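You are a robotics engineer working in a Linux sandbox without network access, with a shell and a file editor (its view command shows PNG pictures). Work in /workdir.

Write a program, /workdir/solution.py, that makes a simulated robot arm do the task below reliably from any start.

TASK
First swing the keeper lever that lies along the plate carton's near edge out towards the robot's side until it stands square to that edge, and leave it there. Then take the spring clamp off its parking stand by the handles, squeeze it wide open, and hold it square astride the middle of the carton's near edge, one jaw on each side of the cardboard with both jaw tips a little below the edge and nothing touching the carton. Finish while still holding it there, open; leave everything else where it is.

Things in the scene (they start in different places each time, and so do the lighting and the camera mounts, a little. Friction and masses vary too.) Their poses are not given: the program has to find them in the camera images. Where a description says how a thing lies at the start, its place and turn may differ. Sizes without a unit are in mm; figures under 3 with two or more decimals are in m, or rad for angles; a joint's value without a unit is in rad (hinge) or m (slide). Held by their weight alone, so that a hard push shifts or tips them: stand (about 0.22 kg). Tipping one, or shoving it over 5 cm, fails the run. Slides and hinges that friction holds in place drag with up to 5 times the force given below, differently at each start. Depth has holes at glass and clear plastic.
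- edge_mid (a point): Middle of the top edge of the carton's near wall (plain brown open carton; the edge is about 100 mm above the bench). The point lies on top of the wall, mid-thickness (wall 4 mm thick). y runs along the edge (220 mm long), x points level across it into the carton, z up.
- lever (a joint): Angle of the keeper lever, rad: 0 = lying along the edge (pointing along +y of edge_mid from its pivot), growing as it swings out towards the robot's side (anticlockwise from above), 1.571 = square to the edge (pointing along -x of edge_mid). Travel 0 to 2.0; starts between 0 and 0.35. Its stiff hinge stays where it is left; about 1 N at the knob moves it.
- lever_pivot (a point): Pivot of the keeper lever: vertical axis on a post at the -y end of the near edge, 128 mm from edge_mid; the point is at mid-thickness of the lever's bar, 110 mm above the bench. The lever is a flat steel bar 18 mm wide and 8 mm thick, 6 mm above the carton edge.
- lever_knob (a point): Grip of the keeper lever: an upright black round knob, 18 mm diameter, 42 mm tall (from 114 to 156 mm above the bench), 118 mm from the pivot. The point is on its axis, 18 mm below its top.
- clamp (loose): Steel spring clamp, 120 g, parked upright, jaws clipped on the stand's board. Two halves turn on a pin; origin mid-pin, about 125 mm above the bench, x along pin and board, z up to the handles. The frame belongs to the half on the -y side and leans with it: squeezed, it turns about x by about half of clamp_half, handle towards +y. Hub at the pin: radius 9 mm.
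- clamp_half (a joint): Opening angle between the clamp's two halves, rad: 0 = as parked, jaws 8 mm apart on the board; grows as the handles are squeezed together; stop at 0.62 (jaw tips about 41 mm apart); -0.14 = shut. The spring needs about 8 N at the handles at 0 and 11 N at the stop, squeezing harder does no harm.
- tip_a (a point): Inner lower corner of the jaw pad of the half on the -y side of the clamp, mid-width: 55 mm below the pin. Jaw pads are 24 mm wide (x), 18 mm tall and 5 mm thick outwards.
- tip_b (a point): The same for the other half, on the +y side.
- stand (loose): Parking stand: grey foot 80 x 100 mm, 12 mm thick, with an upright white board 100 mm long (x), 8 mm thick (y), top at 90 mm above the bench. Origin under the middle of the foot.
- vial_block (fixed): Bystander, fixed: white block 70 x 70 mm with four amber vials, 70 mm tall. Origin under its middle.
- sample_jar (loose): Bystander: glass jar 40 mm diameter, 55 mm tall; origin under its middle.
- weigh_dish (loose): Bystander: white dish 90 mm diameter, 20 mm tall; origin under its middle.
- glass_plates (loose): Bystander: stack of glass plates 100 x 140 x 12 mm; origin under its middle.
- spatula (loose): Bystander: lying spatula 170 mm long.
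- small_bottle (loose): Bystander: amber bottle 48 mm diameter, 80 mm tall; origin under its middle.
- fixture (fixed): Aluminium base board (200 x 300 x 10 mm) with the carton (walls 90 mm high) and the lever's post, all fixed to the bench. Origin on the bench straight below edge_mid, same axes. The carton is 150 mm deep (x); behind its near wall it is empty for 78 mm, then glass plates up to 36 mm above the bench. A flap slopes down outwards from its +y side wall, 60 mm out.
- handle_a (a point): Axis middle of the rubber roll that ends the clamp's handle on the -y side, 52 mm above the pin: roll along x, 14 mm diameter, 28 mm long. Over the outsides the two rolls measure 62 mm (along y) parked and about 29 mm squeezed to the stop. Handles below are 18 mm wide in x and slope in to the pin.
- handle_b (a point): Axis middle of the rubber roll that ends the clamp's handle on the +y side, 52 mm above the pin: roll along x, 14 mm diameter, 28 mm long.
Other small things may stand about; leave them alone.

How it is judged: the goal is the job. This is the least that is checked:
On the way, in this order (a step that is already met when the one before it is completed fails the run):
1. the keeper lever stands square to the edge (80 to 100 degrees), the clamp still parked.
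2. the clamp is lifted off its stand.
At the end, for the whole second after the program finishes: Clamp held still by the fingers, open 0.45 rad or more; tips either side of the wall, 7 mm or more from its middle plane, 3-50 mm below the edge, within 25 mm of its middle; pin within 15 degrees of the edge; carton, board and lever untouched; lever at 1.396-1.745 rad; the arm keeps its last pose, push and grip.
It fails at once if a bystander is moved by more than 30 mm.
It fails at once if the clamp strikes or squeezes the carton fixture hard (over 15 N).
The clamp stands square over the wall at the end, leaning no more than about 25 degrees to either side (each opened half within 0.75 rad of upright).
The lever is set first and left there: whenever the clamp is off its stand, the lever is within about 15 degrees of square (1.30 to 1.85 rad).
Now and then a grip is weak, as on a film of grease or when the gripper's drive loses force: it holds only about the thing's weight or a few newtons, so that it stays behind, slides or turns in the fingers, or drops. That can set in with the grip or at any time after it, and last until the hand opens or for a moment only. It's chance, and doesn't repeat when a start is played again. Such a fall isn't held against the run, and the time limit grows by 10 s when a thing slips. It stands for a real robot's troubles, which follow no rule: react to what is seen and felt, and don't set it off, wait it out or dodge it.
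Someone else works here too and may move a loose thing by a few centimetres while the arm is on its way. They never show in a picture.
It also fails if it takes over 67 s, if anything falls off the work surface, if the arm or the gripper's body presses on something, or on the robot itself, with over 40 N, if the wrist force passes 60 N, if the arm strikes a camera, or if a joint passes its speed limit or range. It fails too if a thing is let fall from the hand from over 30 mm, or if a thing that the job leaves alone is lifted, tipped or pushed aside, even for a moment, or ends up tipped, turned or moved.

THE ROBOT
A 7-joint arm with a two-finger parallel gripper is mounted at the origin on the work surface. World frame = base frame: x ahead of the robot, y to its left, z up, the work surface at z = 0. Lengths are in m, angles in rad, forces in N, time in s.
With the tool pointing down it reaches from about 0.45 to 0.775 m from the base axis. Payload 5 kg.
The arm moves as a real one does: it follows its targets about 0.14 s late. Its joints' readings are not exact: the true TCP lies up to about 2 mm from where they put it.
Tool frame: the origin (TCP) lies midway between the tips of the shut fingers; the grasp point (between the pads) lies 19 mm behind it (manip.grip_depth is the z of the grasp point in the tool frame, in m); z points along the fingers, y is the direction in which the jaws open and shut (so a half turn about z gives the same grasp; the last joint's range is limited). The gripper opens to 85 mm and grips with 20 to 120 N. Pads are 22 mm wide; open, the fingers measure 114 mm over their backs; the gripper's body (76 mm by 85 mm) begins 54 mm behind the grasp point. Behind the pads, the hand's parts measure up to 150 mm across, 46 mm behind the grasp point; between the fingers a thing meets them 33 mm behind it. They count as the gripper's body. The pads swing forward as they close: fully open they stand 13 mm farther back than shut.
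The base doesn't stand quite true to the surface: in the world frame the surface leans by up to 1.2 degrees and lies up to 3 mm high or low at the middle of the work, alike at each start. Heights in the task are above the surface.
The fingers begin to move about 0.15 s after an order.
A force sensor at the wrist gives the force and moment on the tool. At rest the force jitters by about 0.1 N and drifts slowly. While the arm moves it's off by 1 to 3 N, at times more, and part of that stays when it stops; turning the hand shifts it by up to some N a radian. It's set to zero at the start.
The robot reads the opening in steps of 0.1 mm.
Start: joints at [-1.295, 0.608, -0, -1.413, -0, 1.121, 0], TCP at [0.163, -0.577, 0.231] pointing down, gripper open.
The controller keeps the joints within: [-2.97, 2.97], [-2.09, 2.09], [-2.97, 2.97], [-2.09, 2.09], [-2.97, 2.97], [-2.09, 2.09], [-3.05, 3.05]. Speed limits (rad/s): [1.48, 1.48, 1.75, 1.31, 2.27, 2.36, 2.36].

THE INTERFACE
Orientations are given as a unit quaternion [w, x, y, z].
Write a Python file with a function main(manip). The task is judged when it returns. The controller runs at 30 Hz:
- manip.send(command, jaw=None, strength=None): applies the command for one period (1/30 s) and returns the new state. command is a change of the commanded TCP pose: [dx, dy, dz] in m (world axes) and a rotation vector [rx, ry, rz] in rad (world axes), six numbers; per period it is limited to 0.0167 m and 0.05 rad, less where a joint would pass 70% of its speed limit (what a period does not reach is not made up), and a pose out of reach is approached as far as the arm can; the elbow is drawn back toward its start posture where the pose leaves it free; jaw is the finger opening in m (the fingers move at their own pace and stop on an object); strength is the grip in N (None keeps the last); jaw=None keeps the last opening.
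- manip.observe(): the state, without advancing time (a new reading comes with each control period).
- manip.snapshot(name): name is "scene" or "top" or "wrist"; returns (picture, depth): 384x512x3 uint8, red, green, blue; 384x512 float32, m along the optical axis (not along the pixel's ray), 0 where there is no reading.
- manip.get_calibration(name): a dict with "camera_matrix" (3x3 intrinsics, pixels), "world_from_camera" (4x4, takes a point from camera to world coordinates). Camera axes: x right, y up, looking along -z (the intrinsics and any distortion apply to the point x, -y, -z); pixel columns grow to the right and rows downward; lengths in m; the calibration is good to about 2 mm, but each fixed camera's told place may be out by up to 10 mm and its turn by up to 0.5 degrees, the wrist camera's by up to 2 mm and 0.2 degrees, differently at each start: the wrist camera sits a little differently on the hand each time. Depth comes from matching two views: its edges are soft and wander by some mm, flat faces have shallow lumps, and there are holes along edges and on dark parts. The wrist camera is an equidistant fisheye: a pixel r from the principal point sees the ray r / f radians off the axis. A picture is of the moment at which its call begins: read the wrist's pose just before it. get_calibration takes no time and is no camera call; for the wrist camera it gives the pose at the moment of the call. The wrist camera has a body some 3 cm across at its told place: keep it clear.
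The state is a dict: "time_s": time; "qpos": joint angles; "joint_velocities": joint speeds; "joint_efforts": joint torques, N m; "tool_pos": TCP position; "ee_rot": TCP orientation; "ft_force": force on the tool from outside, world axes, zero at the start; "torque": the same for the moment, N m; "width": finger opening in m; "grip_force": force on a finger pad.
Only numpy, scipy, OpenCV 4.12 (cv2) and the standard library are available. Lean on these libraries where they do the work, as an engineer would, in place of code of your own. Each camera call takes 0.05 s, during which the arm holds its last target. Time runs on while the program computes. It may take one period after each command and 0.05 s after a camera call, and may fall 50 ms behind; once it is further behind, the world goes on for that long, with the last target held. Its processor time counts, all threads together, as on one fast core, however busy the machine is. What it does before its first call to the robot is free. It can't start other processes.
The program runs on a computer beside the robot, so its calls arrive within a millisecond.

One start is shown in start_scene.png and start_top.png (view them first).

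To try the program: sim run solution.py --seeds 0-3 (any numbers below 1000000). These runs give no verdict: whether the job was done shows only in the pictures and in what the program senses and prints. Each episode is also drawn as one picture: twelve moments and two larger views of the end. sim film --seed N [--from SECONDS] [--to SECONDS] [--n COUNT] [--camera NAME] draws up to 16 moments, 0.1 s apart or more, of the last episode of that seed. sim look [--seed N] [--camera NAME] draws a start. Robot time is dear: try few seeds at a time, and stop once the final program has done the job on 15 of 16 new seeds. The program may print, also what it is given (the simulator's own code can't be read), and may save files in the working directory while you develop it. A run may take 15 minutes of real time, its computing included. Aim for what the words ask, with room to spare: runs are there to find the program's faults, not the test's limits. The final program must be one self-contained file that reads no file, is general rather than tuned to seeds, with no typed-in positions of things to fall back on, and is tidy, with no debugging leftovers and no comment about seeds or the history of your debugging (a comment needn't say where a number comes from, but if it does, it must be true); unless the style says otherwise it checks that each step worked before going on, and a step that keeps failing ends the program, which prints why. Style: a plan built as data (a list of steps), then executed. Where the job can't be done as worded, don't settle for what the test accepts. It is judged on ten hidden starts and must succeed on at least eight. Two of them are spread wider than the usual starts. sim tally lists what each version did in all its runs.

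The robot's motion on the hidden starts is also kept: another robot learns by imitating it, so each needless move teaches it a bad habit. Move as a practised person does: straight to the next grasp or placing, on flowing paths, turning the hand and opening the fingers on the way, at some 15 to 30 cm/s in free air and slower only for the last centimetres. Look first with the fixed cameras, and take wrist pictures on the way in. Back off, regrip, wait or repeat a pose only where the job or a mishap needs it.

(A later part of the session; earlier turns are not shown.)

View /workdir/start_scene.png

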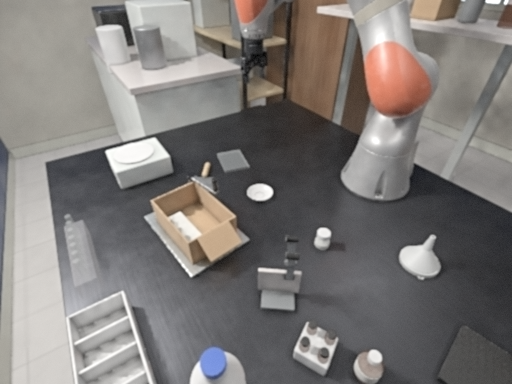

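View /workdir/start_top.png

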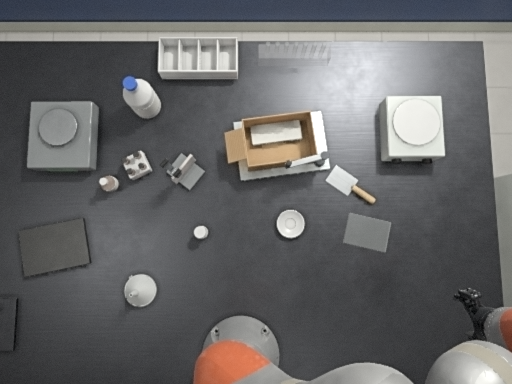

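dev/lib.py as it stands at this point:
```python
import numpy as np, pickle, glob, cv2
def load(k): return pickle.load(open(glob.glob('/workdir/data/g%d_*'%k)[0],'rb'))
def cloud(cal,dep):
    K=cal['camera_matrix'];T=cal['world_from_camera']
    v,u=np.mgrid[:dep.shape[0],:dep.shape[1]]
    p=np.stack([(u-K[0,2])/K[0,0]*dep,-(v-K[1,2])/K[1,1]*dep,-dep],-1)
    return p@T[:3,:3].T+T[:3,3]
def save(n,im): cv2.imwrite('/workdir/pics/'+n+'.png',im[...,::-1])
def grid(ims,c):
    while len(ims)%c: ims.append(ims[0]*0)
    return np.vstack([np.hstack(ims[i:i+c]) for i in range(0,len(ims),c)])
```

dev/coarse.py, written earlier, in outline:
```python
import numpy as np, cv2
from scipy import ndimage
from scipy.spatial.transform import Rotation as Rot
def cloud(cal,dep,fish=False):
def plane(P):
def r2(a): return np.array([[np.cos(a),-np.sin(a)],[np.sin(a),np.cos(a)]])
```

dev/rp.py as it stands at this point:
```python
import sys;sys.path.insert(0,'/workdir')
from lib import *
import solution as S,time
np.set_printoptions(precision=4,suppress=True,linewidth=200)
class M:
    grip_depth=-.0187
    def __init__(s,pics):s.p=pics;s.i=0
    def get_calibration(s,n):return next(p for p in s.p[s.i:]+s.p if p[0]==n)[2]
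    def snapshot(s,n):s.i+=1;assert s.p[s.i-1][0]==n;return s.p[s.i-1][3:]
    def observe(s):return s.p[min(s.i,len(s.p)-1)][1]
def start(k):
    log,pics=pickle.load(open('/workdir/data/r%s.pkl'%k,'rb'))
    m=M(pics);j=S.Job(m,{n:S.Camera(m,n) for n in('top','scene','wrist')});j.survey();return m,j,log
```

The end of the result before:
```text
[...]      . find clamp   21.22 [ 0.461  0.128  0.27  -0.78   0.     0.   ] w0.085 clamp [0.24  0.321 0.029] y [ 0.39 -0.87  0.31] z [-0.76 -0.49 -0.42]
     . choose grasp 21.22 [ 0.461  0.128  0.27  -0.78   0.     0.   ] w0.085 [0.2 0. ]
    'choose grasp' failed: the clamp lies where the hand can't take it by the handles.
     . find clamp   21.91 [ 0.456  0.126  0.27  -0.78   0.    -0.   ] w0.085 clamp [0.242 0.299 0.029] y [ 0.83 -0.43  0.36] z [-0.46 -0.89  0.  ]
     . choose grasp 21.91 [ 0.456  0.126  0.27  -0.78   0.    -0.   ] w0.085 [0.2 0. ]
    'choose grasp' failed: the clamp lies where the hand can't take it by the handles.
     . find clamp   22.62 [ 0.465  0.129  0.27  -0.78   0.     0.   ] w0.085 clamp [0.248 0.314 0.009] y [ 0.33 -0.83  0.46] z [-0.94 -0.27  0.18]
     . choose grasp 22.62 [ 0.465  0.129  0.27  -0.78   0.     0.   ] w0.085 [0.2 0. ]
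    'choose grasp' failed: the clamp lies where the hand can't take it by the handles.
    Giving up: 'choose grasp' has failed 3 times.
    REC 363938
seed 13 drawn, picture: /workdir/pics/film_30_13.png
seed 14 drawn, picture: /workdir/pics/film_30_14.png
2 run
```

View /workdir/pics/film_30_13.png

```bash
cd /workdir/dev; cat > v7.py <<'E'
from lib import *
import coarse as C,sys
ims=[]
for a in sys.argv[1:]:
  k,t0,t1=a.split(',');log,pics=pickle.load(open('/workdir/data/r%s.pkl'%k,'rb'))
  for n,s,c,i,dp in pics:
    if not float(t0)<s['time_s']<float(t1):continue
    z=C.cloud(c,dp,n=='wrist')[...,2]
    h=cv2.applyColorMap(np.clip((z)/.12*255,0,255).astype('u1'),cv2.COLORMAP_TURBO)[...,::-1].copy();h[dp==0]=0
    i=i.copy();cv2.putText(i,'%s %.2f'%(k,s['time_s']),(5,20),0,.7,(255,0,0),2);ims+=[i,h]
save('d',grid(ims,4))
E
python3 v7.py 367526,16,23 363938,16,21.5
```

View /workdir/pics/d.png

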